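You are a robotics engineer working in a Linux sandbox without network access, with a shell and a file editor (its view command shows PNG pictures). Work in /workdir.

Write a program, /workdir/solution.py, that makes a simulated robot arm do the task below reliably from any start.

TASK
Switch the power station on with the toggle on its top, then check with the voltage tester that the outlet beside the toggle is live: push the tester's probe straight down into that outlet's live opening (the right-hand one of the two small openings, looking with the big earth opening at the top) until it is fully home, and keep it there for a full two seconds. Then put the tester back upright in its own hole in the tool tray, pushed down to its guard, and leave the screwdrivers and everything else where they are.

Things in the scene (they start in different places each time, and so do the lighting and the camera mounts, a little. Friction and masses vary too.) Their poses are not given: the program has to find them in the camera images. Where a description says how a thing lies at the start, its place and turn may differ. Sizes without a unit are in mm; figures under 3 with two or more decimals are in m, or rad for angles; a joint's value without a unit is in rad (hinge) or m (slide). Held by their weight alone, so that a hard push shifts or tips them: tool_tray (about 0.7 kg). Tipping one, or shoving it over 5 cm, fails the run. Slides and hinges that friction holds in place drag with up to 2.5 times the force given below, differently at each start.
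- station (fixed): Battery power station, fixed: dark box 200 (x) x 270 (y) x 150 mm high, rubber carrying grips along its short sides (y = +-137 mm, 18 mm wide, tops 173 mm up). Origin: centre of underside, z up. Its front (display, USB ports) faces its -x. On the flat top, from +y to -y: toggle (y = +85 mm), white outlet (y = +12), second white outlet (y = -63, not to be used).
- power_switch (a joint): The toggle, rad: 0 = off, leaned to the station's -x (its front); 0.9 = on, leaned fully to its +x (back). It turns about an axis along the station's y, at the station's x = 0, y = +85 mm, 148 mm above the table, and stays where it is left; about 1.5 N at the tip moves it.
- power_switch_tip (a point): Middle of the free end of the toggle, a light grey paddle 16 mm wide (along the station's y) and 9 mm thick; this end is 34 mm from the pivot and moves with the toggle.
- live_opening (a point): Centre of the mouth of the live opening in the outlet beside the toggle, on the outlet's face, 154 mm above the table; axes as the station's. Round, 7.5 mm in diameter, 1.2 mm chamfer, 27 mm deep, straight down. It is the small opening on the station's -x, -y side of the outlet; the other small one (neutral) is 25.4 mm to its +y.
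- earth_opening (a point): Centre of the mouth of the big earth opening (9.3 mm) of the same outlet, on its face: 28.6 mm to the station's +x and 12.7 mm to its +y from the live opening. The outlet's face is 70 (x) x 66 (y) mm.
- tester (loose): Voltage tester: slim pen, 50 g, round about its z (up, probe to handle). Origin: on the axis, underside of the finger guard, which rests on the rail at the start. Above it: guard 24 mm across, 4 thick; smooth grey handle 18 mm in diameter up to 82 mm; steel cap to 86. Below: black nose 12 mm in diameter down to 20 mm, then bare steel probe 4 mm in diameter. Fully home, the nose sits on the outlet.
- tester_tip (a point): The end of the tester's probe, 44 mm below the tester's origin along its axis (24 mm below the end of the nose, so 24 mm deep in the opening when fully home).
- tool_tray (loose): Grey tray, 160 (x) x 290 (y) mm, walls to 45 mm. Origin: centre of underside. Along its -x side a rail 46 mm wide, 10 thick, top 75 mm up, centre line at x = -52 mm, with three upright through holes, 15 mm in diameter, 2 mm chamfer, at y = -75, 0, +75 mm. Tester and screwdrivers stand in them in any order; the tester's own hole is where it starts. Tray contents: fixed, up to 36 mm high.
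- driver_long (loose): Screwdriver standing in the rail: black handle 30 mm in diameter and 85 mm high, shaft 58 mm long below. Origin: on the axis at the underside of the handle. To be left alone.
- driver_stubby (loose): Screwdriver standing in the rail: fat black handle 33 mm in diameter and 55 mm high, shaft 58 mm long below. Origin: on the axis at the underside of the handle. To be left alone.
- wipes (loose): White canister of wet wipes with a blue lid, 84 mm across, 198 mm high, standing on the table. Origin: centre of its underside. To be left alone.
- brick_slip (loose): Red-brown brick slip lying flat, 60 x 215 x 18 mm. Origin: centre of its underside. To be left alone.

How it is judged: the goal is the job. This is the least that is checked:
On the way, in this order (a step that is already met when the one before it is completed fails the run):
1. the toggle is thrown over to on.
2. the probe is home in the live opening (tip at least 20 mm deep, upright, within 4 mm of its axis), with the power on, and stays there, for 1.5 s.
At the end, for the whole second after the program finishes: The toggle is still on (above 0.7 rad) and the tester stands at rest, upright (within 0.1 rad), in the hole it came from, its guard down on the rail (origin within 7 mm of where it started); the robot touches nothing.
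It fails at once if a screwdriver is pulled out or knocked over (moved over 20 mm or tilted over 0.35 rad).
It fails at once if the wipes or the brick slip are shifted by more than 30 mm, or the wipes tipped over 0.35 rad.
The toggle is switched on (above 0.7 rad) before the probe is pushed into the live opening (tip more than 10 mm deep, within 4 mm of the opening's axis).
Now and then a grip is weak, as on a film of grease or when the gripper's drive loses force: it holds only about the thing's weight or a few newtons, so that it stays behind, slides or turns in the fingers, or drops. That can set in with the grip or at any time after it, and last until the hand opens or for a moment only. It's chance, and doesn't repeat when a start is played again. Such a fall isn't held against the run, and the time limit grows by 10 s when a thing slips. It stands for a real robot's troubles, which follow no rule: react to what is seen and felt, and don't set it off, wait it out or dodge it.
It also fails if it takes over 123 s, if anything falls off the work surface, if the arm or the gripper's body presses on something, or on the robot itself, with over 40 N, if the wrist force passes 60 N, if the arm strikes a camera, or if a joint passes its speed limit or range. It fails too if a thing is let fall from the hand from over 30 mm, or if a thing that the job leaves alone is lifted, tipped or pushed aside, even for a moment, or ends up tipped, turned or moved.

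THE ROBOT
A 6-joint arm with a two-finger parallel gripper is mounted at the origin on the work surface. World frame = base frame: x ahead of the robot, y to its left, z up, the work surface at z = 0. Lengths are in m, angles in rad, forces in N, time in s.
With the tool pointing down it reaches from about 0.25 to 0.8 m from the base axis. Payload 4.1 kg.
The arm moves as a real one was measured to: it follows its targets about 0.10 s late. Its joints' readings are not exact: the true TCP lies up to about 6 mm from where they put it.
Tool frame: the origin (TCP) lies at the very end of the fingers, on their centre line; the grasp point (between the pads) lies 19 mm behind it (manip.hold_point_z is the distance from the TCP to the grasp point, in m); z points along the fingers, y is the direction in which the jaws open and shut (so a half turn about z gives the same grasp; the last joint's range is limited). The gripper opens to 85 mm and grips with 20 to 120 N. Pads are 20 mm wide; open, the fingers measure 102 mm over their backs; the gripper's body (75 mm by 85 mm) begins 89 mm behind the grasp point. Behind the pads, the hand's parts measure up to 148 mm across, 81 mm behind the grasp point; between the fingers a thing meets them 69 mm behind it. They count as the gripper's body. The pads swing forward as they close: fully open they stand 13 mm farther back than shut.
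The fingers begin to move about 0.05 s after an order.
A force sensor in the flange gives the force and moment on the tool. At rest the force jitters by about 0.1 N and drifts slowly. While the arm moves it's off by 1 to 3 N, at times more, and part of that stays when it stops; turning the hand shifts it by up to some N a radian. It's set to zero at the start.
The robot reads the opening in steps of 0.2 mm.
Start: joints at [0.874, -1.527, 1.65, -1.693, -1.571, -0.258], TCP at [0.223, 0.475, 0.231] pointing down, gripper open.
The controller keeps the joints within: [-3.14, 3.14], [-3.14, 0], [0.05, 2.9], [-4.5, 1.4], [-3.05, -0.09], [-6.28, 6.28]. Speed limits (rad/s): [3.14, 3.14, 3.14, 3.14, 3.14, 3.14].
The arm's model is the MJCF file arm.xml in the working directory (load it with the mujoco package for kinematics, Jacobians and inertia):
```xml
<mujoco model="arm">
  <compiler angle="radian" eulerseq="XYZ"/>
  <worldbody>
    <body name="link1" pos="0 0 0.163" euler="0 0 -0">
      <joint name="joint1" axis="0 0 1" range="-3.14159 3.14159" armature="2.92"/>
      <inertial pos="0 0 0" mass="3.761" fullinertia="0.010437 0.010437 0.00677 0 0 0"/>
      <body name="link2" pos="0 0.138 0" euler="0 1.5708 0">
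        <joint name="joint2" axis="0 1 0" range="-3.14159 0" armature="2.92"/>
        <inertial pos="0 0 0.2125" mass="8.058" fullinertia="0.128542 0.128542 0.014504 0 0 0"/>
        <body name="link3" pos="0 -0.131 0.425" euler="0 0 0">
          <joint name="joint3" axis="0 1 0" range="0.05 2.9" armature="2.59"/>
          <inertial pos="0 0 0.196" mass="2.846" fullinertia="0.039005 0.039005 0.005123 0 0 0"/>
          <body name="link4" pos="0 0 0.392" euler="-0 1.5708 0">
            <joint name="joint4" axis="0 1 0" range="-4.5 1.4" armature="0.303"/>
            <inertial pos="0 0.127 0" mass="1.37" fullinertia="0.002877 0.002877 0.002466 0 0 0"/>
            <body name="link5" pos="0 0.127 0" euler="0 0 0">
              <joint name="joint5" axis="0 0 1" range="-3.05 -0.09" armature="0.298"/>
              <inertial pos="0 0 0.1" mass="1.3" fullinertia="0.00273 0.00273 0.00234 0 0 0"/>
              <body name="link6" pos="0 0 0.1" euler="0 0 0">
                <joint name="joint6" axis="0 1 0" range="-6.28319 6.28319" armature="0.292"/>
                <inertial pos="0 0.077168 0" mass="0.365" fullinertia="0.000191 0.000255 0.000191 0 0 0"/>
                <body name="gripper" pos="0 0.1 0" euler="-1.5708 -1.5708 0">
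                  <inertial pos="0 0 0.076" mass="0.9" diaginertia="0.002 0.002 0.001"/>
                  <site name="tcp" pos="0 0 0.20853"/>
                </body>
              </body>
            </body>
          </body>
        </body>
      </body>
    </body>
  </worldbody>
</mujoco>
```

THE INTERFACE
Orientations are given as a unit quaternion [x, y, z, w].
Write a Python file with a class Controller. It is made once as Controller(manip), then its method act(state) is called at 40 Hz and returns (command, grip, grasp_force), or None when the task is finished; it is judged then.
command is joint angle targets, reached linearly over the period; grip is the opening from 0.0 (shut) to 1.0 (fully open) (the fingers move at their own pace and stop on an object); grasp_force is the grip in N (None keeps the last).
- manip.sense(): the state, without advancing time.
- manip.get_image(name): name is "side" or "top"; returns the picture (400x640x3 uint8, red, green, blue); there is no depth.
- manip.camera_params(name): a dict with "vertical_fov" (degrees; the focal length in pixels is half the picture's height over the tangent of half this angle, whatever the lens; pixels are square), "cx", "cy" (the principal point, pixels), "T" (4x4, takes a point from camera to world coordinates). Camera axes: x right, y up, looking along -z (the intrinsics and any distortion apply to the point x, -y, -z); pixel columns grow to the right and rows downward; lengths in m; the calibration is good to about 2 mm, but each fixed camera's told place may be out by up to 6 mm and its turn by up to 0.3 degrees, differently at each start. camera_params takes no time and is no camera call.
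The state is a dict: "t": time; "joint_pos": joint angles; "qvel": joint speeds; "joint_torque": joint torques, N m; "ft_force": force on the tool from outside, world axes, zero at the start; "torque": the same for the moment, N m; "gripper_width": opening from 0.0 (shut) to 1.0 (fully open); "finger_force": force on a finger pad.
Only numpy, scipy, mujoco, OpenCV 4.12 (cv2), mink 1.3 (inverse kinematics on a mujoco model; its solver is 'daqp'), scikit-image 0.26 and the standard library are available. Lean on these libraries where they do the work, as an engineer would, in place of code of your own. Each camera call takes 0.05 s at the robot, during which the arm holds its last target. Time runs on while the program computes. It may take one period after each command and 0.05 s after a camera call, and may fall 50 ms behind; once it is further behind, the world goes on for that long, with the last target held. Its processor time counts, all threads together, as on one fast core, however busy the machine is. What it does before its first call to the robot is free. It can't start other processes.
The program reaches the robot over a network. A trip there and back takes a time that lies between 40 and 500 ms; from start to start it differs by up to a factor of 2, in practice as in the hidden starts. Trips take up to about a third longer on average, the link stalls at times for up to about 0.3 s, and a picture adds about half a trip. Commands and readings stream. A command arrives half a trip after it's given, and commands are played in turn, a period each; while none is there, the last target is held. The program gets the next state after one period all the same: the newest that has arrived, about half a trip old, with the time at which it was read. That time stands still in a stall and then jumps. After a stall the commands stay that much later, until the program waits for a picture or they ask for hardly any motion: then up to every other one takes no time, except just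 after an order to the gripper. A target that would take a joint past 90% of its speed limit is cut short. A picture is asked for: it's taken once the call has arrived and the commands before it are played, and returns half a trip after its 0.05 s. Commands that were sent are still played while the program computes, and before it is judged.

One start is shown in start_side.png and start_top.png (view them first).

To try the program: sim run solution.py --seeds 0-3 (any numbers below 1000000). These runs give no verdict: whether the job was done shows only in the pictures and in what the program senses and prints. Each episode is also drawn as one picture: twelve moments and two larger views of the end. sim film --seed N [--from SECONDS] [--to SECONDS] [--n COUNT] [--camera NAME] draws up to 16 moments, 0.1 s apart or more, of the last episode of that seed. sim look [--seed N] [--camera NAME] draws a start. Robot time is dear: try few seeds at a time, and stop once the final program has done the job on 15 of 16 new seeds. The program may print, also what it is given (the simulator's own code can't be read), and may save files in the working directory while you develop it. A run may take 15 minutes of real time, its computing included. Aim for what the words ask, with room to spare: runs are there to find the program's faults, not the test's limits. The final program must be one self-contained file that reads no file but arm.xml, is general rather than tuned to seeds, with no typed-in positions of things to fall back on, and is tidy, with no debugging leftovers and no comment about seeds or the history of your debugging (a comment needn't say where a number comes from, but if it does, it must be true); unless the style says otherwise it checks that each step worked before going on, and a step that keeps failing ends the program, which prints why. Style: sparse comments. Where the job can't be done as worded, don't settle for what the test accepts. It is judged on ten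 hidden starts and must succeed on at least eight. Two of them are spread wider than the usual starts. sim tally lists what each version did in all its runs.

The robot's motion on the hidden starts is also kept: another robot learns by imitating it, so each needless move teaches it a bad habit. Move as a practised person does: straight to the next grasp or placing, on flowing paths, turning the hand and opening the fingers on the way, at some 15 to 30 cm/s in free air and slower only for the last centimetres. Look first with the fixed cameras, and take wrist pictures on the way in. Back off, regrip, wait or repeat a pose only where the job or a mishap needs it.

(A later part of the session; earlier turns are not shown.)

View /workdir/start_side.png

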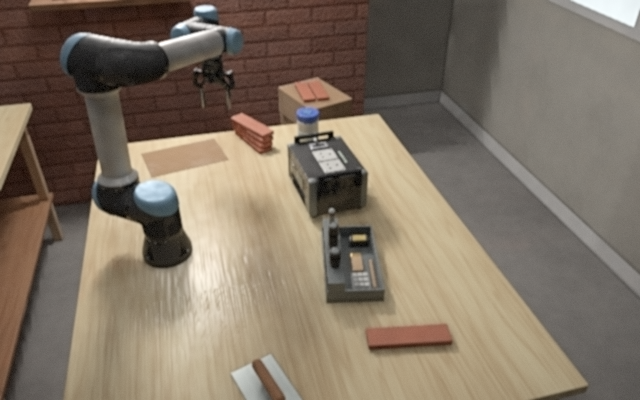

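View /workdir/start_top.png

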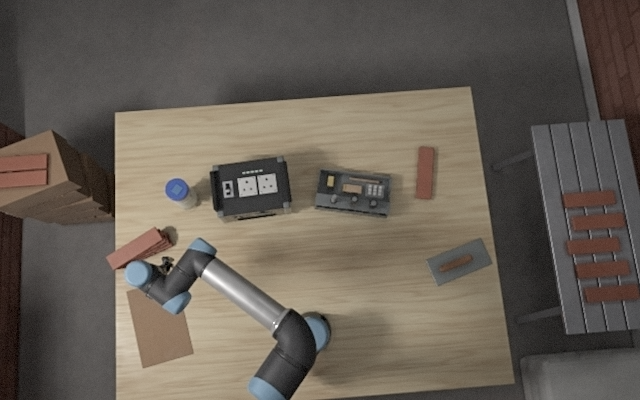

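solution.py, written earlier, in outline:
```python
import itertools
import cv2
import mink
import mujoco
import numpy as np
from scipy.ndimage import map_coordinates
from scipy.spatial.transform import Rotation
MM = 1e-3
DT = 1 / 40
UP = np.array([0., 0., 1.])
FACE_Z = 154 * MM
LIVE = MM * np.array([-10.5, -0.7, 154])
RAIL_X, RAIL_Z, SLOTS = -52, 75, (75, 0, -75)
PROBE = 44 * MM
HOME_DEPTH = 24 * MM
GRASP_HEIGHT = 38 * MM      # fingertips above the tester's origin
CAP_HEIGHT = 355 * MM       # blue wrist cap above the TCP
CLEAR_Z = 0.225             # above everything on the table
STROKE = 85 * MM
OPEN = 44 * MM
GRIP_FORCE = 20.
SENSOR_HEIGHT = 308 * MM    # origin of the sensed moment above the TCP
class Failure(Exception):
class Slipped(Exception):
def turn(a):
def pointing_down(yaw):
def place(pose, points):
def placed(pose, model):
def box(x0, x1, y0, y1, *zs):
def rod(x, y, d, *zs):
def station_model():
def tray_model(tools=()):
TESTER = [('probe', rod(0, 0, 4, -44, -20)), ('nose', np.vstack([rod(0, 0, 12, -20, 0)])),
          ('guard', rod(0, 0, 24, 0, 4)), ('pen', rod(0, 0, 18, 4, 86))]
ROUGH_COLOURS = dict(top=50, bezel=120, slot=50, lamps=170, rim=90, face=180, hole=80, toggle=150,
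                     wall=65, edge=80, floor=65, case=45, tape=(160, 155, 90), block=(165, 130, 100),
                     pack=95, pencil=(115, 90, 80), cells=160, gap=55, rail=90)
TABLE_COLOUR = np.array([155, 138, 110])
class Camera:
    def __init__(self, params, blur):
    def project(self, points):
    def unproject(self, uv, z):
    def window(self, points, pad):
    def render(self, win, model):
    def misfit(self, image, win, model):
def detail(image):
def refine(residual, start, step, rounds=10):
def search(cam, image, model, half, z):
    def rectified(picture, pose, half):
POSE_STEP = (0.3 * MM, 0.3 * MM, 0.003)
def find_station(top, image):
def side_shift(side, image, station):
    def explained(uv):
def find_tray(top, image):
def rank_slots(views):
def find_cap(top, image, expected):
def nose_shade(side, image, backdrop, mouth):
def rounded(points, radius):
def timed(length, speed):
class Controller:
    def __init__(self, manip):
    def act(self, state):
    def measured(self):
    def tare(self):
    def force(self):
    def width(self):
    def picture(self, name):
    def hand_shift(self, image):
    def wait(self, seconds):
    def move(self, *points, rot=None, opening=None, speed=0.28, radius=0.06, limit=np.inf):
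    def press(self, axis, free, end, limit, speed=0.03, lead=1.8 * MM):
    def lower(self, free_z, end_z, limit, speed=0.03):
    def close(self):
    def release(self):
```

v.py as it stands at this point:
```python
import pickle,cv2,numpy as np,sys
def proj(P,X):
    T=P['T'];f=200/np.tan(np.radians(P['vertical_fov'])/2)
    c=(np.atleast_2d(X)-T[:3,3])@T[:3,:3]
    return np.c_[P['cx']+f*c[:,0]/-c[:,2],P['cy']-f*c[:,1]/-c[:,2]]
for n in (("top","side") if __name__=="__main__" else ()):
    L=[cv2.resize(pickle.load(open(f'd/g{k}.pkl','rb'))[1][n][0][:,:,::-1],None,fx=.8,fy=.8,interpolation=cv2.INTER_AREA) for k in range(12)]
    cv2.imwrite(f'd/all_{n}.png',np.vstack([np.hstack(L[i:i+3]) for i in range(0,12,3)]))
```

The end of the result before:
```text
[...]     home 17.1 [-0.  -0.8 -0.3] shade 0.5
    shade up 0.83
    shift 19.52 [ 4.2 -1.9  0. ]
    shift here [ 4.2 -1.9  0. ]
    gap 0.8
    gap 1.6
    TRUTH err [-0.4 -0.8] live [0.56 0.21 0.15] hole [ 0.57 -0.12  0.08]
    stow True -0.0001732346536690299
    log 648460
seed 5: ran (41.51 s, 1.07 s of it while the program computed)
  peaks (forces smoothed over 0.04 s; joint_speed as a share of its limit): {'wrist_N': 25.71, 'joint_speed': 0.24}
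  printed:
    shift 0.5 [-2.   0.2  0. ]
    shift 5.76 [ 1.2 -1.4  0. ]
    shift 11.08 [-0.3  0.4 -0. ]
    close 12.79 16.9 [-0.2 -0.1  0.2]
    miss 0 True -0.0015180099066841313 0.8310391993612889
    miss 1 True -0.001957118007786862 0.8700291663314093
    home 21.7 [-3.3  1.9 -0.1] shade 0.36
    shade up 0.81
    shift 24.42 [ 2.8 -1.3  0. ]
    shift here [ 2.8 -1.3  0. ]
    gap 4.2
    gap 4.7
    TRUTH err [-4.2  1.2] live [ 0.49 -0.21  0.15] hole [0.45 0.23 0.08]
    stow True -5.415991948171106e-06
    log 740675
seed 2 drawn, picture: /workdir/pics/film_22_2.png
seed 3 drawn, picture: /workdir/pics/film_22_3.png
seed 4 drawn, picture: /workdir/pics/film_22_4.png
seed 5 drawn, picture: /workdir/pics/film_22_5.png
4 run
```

```bash
cd /workdir; cat > t9.py <<'E'
import pickle,glob
from solution import *
keys=['806928','622979','735647','876459','648460','740675'];R=[]
for key in keys:
    D=pickle.load(open(f'd/r{key}.pkl','rb'));top=Camera(D['P']['top'],.55);V=[]
    for n,im,st,pos,(p,Rm) in D['pics']:
        if n!='top':continue
        im=im.astype('f4');c=find_cap(top,im,p+.355*UP)
        x,y=np.meshgrid(np.linspace(.05,-.05,250),np.linspace(.05,-.05,250),indexing='ij')
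        g=cv2.remap(im@np.float32([.299,.587,.114]),top.project(c+np.dstack([x,y,0*x])).astype('f4'),None,cv2.INTER_CUBIC)
        g=cv2.cvtColor((128+3*(g-np.median(g[100:150,100:150]))).clip(0,255).astype('u1'),cv2.COLOR_GRAY2BGR)
        for r in(70,95):cv2.circle(g,(125,125),r,(0,0,255))
        V.append(g)
    R.append(np.vstack(V))
    L=D['log'];v=D['v'];t=L[:,0]
    x=(L[:,4:7]-v['station_shift']-[*v['station'][:2],0])@turn(v['station'][2]);t1=D['pics'][2][2]['t'];i0=np.searchsorted(t,t1)
    M=(L[:,10:13]-L[i0,10:13])@turn(v['station'][2])[:,1]/.308;i=np.argmax((M>.8)&(t>t1));j=np.argmax((M>10)&(t>t1))
    print(key,(x[i-1:i+1,0]*1e3).round(1),M[i-1:i+1].round(1),'stop',(x[j,0]*1e3).round(1),'drag',M[i+15].round(1))
cv2.imwrite('d/c.png',np.hstack(R))
E
python t9.py
```

View /workdir/d/c.png

View /workdir/d/a.png

```text
806928 [-28.7 -27.7] [0.1 2.9] stop -6.5 drag 6.2
622979 [-27.4 -26.6] [0.  2.9] stop -3.8 drag 6.2
735647 [-31.7 -30.6] [0.  2.1] stop -7.0 drag 6.0
876459 [-29.5 -28.6] [0.  2.3] stop -5.6 drag 4.0
648460 [-29.  -28.1] [-0.   3.6] stop -6.1 drag 6.3
740675 [-28.2 -27.3] [-0.   2.5] stop -5.4 drag 5.1
```

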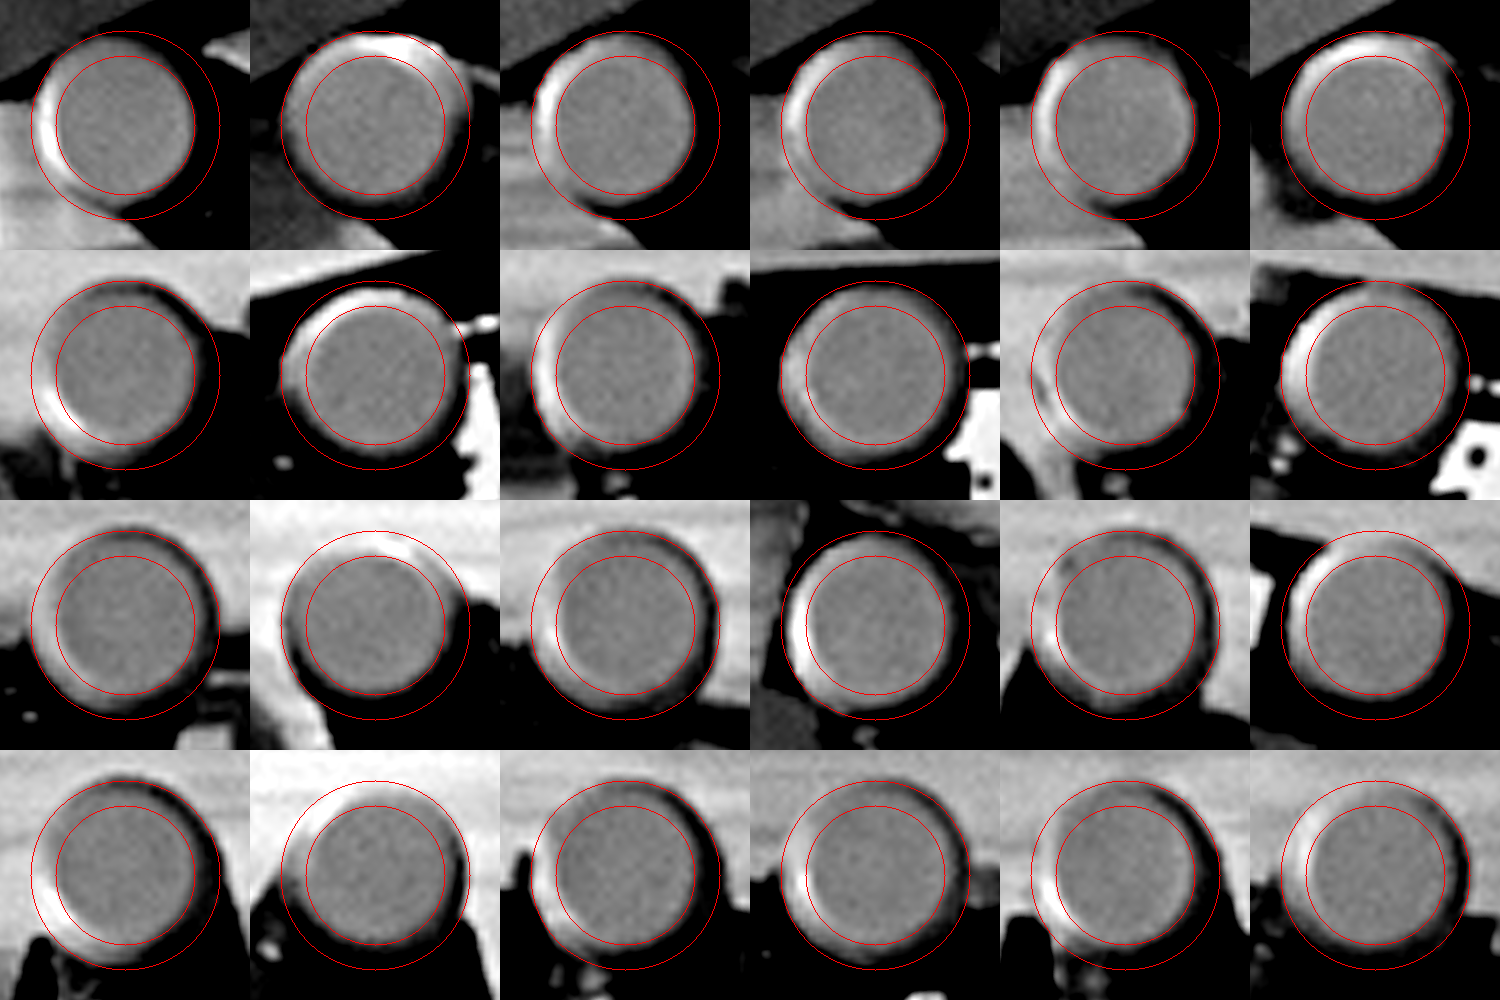

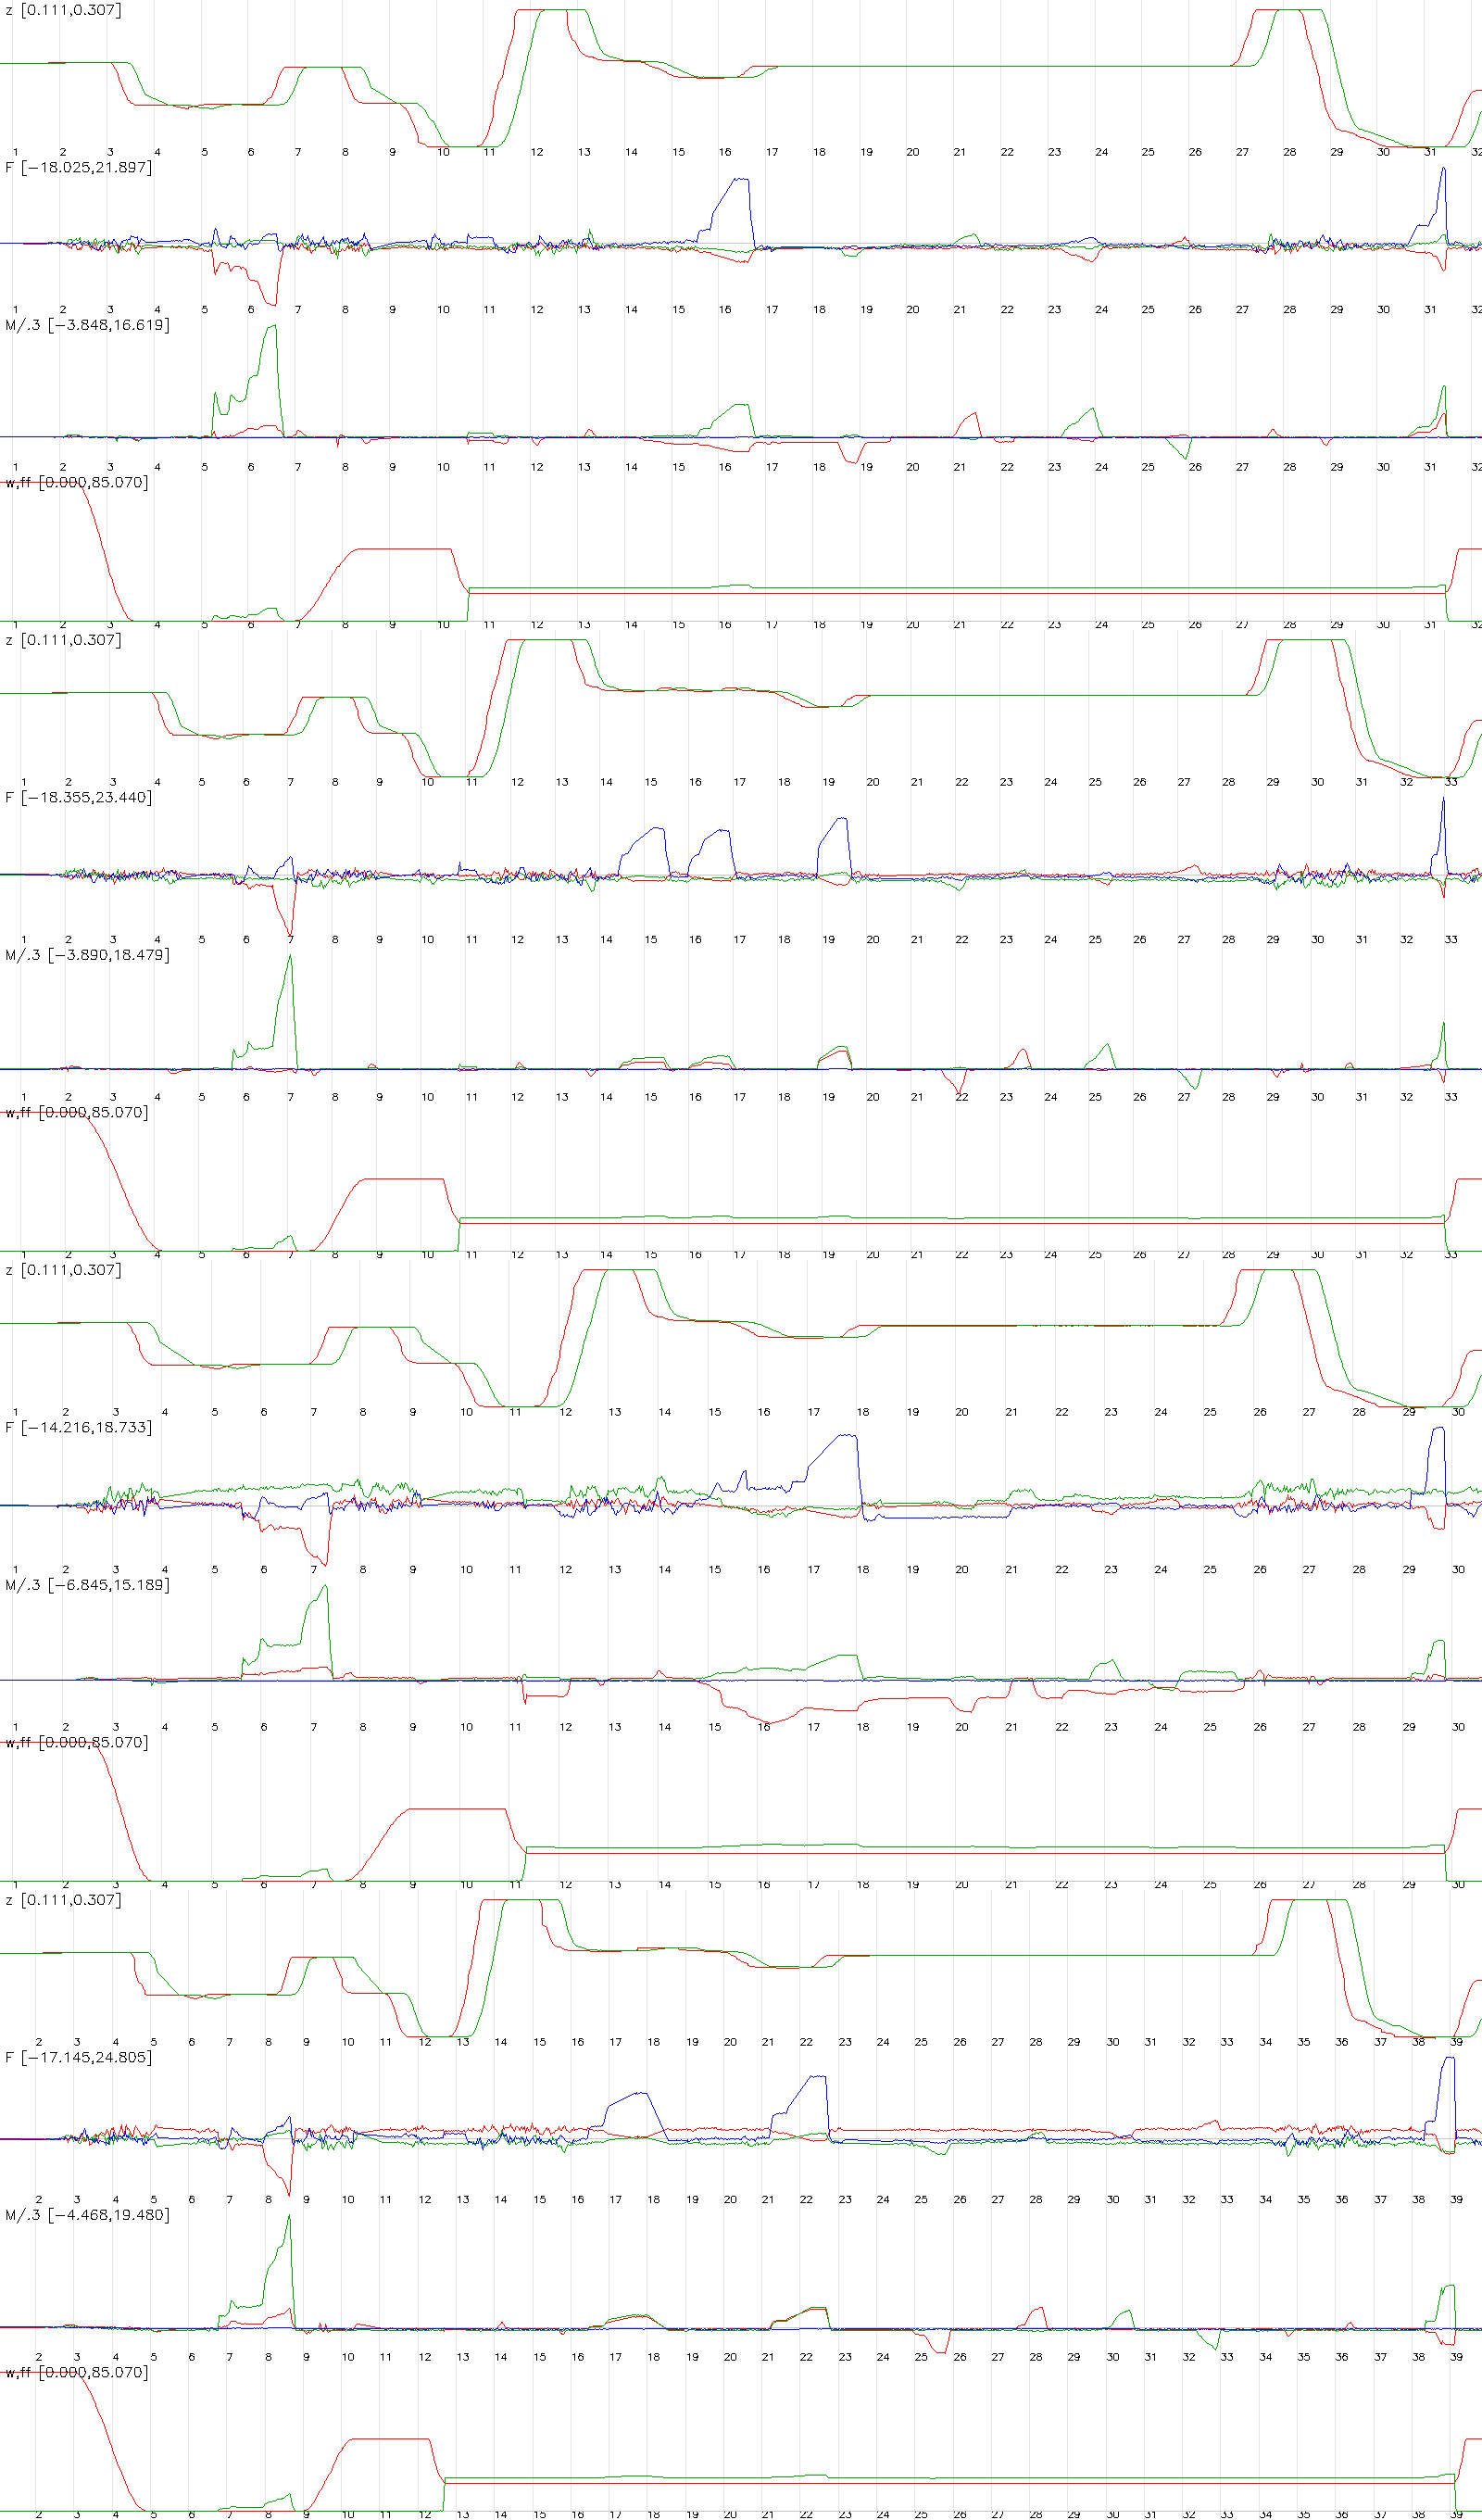

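```bash
cd /workdir; cat > t10.py <<'E'
import pickle,glob
from solution import *
keys=['806928','622979','735647','876459','648460','740675']
def luma_cap(top,im,c,r0=.027,slope=.5):
    g=im@np.float32([.299,.587,.114]);r=np.linspace(.020,.033,14);a=np.arange(48)*np.pi/24
    drop=np.maximum(r-r0,0)*slope
    X=np.dstack([np.cos(a)[:,None]*r,np.sin(a)[:,None]*r,-drop+0*a[:,None]])
    ramp=np.logaddexp(0,(r-r0)/.0008);H=np.c_[np.ones(48),*[f(k*a) for k in(1,2,3) for f in(np.cos,np.sin)]]
    A=np.c_[np.ones(48*14),(H[:,None,:]*ramp[None,:,None]).reshape(-1,7)];Q=np.linalg.qr(A)[0]
    def res(d):
        uv=top.project(c+np.r_[d,0]+X);s=map_coordinates(g[int(uv[...,1].min())-5:int(uv[...,1].max())+6,int(uv[...,0].min())-5:int(uv[...,0].max())+6],[uv[...,1]-int(uv[...,1].min())+5,uv[...,0]-int(uv[...,0].min())+5],order=3).ravel();return s-Q@(Q.T@s)
    d=refine(res,[0,0],[2e-4,2e-4],20);return d,res(d).std()
def line(side,im,bg,mouth,hs):
    ac=np.cross(mouth-side.pos,UP);ac/=np.linalg.norm(ac);off=np.arange(-20,20.1,.5)
    uv=side.project(mouth+MM*(off[:,None,None]*ac+hs[:,None]*UP))
    a,b=(map_coordinates(i.mean(2),[uv[...,1],uv[...,0]],order=3).mean(1) for i in(im,bg))
    ratio=a/b;dip=(ratio[:-24]+ratio[24:])/2-ratio[12:-12];i=dip.argmax();return off[12+i],dip[i],ac,ratio
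if __name__=='__main__':
  for key in keys:
    D=pickle.load(open(f'd/r{key}.pkl','rb'));top=Camera(D['P']['top'],.55);side=Camera(D['P']['side'],.9);v=D['v'];print(key,v['live'].round(2))
    for n,im,st,pos,(p,Rm) in D['pics']:
        im=im.astype('f4')
        if n=='top':
            e=p+.355*UP;c=find_cap(top,im,e);print('  cap',((e-c)*1e3).round(1)[:2],*[(((e-c)[:2]-d)*1e3).round(1).tolist()+[round(float(s),1)] for d,s in (luma_cap(top,im,c,*k) for k in((.026,.5),(.027,.5),(.028,.5),(.028,1)))])
        elif np.linalg.norm((p-v['live'])[:2])<.03 and .22<p[2]<.25:
            o,dip,ac,_=line(side,im,D['pics'][1][1].astype('f4'),v['live']+v['side_shift'],np.arange(6,19.)+(6 if p[2]>.245 else 0)-(4 if p[2]<.23 else 0))
            print('  line z',p[2].round(3),o,dip.round(2),'=> err',(((p-v['live']-v['station_shift'])@ac)*1e3-o).round(1),ac.round(2))
E
python t10.py
```

```text
806928 [0.55 0.19 0.15]
  cap [-6.4 -3.3] [-6.1, -3.7, 5.1] [-6.4, -3.8, 5.9] [-6.5, -4.2, 7.4] [-6.6, -4.2, 7.3]
  cap [-3.4 -1.5] [-7.0, -1.4, 4.3] [-6.8, -1.6, 4.8] [-6.5, -1.9, 5.8] [-6.8, -1.9, 5.8]
  cap [-2.2 -2.5] [-5.2, -0.1, 3.3] [-6.6, -0.8, 3.1] [-6.2, -1.2, 3.2] [-6.4, -1.1, 3.3]
  cap [-3.6 -1. ] [-8.2, -1.4, 3.6] [-8.0, -1.5, 3.9] [-7.9, -1.7, 4.8] [-8.1, -1.7, 4.8]
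  line z 0.248 0.5 0.09 => err -0.5 [ 0.97 -0.24  0.  ]
622979 [ 0.51 -0.2   0.15]
  cap [ 5.9 -8.1] [6.9, -9.5, 3.7] [6.8, -9.8, 3.8] [6.7, -9.9, 4.5] [6.7, -10.1, 4.5]
  cap [  5.  -10.6] [7.2, -9.8, 3.3] [7.0, -9.5, 3.5] [6.8, -9.4, 4.4] [6.7, -9.4, 4.4]
  cap [ 7.9 -7.7] [7.4, -9.5, 3.6] [7.1, -9.5, 4.3] [6.8, -9.6, 5.7] [6.7, -9.7, 5.6]
  cap [ 7.5 -9.7] [6.5, -9.5, 4.0] [6.2, -9.1, 4.4] [5.9, -8.9, 5.3] [6.0, -9.0, 5.3]
  line z 0.248 2.0 0.2 => err -2.0 [ 0.95 -0.3   0.  ]
735647 [0.52 0.19 0.15]
  cap [-7.8 -2.2] [-7.0, -3.5, 3.9] [-7.1, -3.6, 4.5] [-7.3, -3.8, 5.8] [-7.3, -3.9, 5.7]
  cap [-6.1 -1.2] [-9.8, -0.5, 3.7] [-9.4, -0.6, 3.8] [-9.1, -0.9, 4.4] [-9.3, -1.0, 4.4]
  cap [-4.6 -0.3] [-8.9, 2.2, 3.6] [-8.7, 2.0, 3.5] [-8.5, 1.7, 3.9] [-8.7, 1.8, 4.0]
  line z 0.227 -1.5 0.15 => err 1.6 [ 0.97 -0.24  0.  ]
  cap [-6.4 -0.9] [-10.2, -0.7, 3.7] [-10.5, -1.1, 3.7] [-10.2, -1.4, 4.2] [-10.3, -1.4, 4.2]
876459 [ 0.5  -0.21  0.15]
  cap [-1.8  4. ] [-0.5, 3.0, 3.9] [-0.7, 2.8, 4.5] [-0.8, 2.4, 5.8] [-0.9, 2.4, 5.7]
  cap [-1.9  3. ] [-4.2, 5.5, 3.3] [-3.7, 5.1, 3.3] [-3.0, 4.6, 3.7] [-3.1, 4.6, 3.7]
  cap [-2.3  2.5] [-3.0, 4.3, 4.1] [-2.5, 4.3, 4.3] [-2.4, 4.2, 5.2] [-2.5, 4.2, 5.2]
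  line z 0.235 5.5 0.23 => err -5.1 [ 0.95 -0.31  0.  ]
  line z 0.235 4.0 0.16 => err -4.8 [ 0.95 -0.31  0.  ]
  line z 0.228 1.0 0.23 => err -4.9 [ 0.95 -0.31  0.  ]
  cap [-0.1  3.1] [-4.0, 5.8, 3.5] [-3.8, 5.6, 3.6] [-3.7, 5.3, 4.1] [-3.8, 5.4, 4.2]
648460 [0.56 0.21 0.15]
  cap [ 0.3 -2.2] [-0.2, -3.3, 4.2] [-0.3, -3.3, 4.3] [-0.4, -3.5, 5.2] [-0.4, -3.6, 5.1]
  cap [ 4.  -1.7] [2.1, -1.8, 4.8] [2.3, -2.0, 5.4] [2.3, -2.4, 6.3] [2.1, -2.5, 6.2]
  cap [ 6.4 -4.3] [2.5, -2.4, 4.8] [2.5, -2.7, 4.9] [2.6, -3.2, 5.2] [2.5, -3.1, 5.3]
  line z 0.227 -0.5 0.15 => err 0.3 [ 0.97 -0.24  0.  ]
  cap [ 4.  -2.2] [0.5, -2.1, 4.8] [0.7, -2.3, 5.0] [0.8, -2.5, 5.7] [0.6, -2.6, 5.7]
740675 [ 0.49 -0.21  0.15]
  cap [-2.   0.2] [-0.6, -1.1, 3.1] [-0.8, -0.9, 3.6] [-1.1, -0.7, 4.9] [-1.1, -0.9, 4.9]
  cap [ 1.2 -1.3] [0.2, 1.7, 3.3] [0.8, 1.2, 3.8] [1.1, 0.7, 4.8] [1.0, 0.7, 4.8]
  cap [-0.3  0.4] [0.1, 0.9, 3.5] [-0.1, 0.9, 4.2] [-0.4, 0.8, 5.5] [-0.5, 0.7, 5.4]
  line z 0.234 3.5 0.2 => err -3.2 [ 0.96 -0.3   0.  ]
  line z 0.239 2.5 0.19 => err -3.7 [ 0.96 -0.3   0.  ]
  line z 0.228 0.0 0.21 => err -3.9 [ 0.96 -0.3   0.  ]
  cap [ 2.7 -1.3] [0.2, 1.6, 3.5] [0.6, 1.3, 4.0] [0.8, 0.9, 4.9] [0.7, 1.0, 5.0]
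```

```bash
cd /workdir; cat > t11.py <<'E'
import pickle
from solution import *
res=pickle.load(open('d/res.pkl','rb'));N=dict(t='tester',l='long',s='stubby');out=[];A={};
for k in range(14):
    P,I,_=pickle.load(open(f'd/g{k}.pkl','rb'));side=Camera(P['side'],.9);top=Camera(P['top'],.55)
    it,is_=np.mean(I['top'],0).astype('f4'),np.mean(I['side'],0).astype('f4');q=find_tray(top,it);s=find_station(top,it);d=side_shift(side,is_,s)
    M=tray_model([N[c] for c in res[k][3]]);row=[]
    for names in(('guard','pen','cap'),('handle','end')):
        win=top.window(place(q,box(-72,-32,-95,95,75,165)),2)
        f=lambda x:top.misfit(it,win,placed(q,[(n,X+np.r_[x,0]*(n in names)) for n,X in M]))
        row+=list(refine(f,[0,0],[3e-4,3e-4],20)*1e3)
    win=side.window(place(q+d,box(-72,-32,-95,95,75,165)),2)
    row+=[refine(lambda x:side.misfit(is_,win,placed(q+d+np.r_[x,0],M)),[0,0],[3e-4,6e-4],20)@[.965,-.26]*1e3]
    out.append(row);print(k,q.round(2),np.round(row,1))
    x,y=np.meshgrid(np.linspace(.03,-.03,300),np.linspace(.03,-.03,300),indexing='ij')
    for c,ys in zip(res[k][3],SLOTS):
        for z in {'t':(.079,.161),'l':(.16,),'s':(.13,)}[c]:
            A.setdefault((c,z),[]).append(cv2.remap(it,top.project(place(q,np.dstack([x-.052,y+ys*MM,0*x+z]))).astype('f4'),None,cv2.INTER_CUBIC))
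print(np.median(out,0))
V=[]
for k,a in A.items():
    g=((np.mean(a,0)-40)*3).clip(0,255).astype('u1');cv2.drawMarker(g,(150,150),(0,0,255));cv2.circle(g,(150,150),60,(0,0,255));cv2.putText(g,str(k),(5,15),0,.5,(0,255,0));V.append(g)
cv2.imwrite('d/c.png',np.hstack(V))
E
python t11.py
```

View /workdir/d/c.png

```text
0 [ 0.57 -0.22  0.05] [ 1.1  1.1  0.7 -0.4 -0.2]
1 [ 0.56  0.34 -0.3 ] [ 1.3 -0.2  0.2 -0.7  3.2]
2 [ 0.44  0.21 -0.25] [ 0.9  1.1  0.6 -0.1  4.6]
3 [ 0.59 -0.21 -0.27] [ 1.2  0.7  0.4 -0.1  1. ]
4 [ 0.58 -0.21 -0.41] [ 2.1  0.9  1.1 -0.5  4.5]
5 [ 0.52  0.29 -0.28] [ 1.4 -0.3  0.8 -0.9 -1.4]
6 [ 0.67 -0.23 -0.25] [ 1.  -0.2  0.9  0.6  1.2]
7 [ 0.47 -0.24 -0.23] [ 2.2 -0.8  0.5  0.5  2.3]
8 [ 0.6   0.15 -0.04] [ 0.3  2.1  1.1 -0.2 -0.7]
9 [0.55 0.22 0.54] [ 0.8  0.2 -0.   0.1 -1.7]
10 [ 0.48 -0.3  -0.27] [ 2.2  0.   1.9 -0.6  4. ]
11 [ 0.43  0.3  -0.44] [ 1.2  0.3  0.2 -0.8 -1.5]
12 [ 0.49 -0.26 -0.23] [2.4 0.4 1.1 0.3 3.7]
13 [ 0.62  0.22 -0.15] [ 0.2 -0.3 -0.6 -0.9  0.5]
[ 1.21843983  0.21296262  0.60469899 -0.2976729   1.11240371]
```

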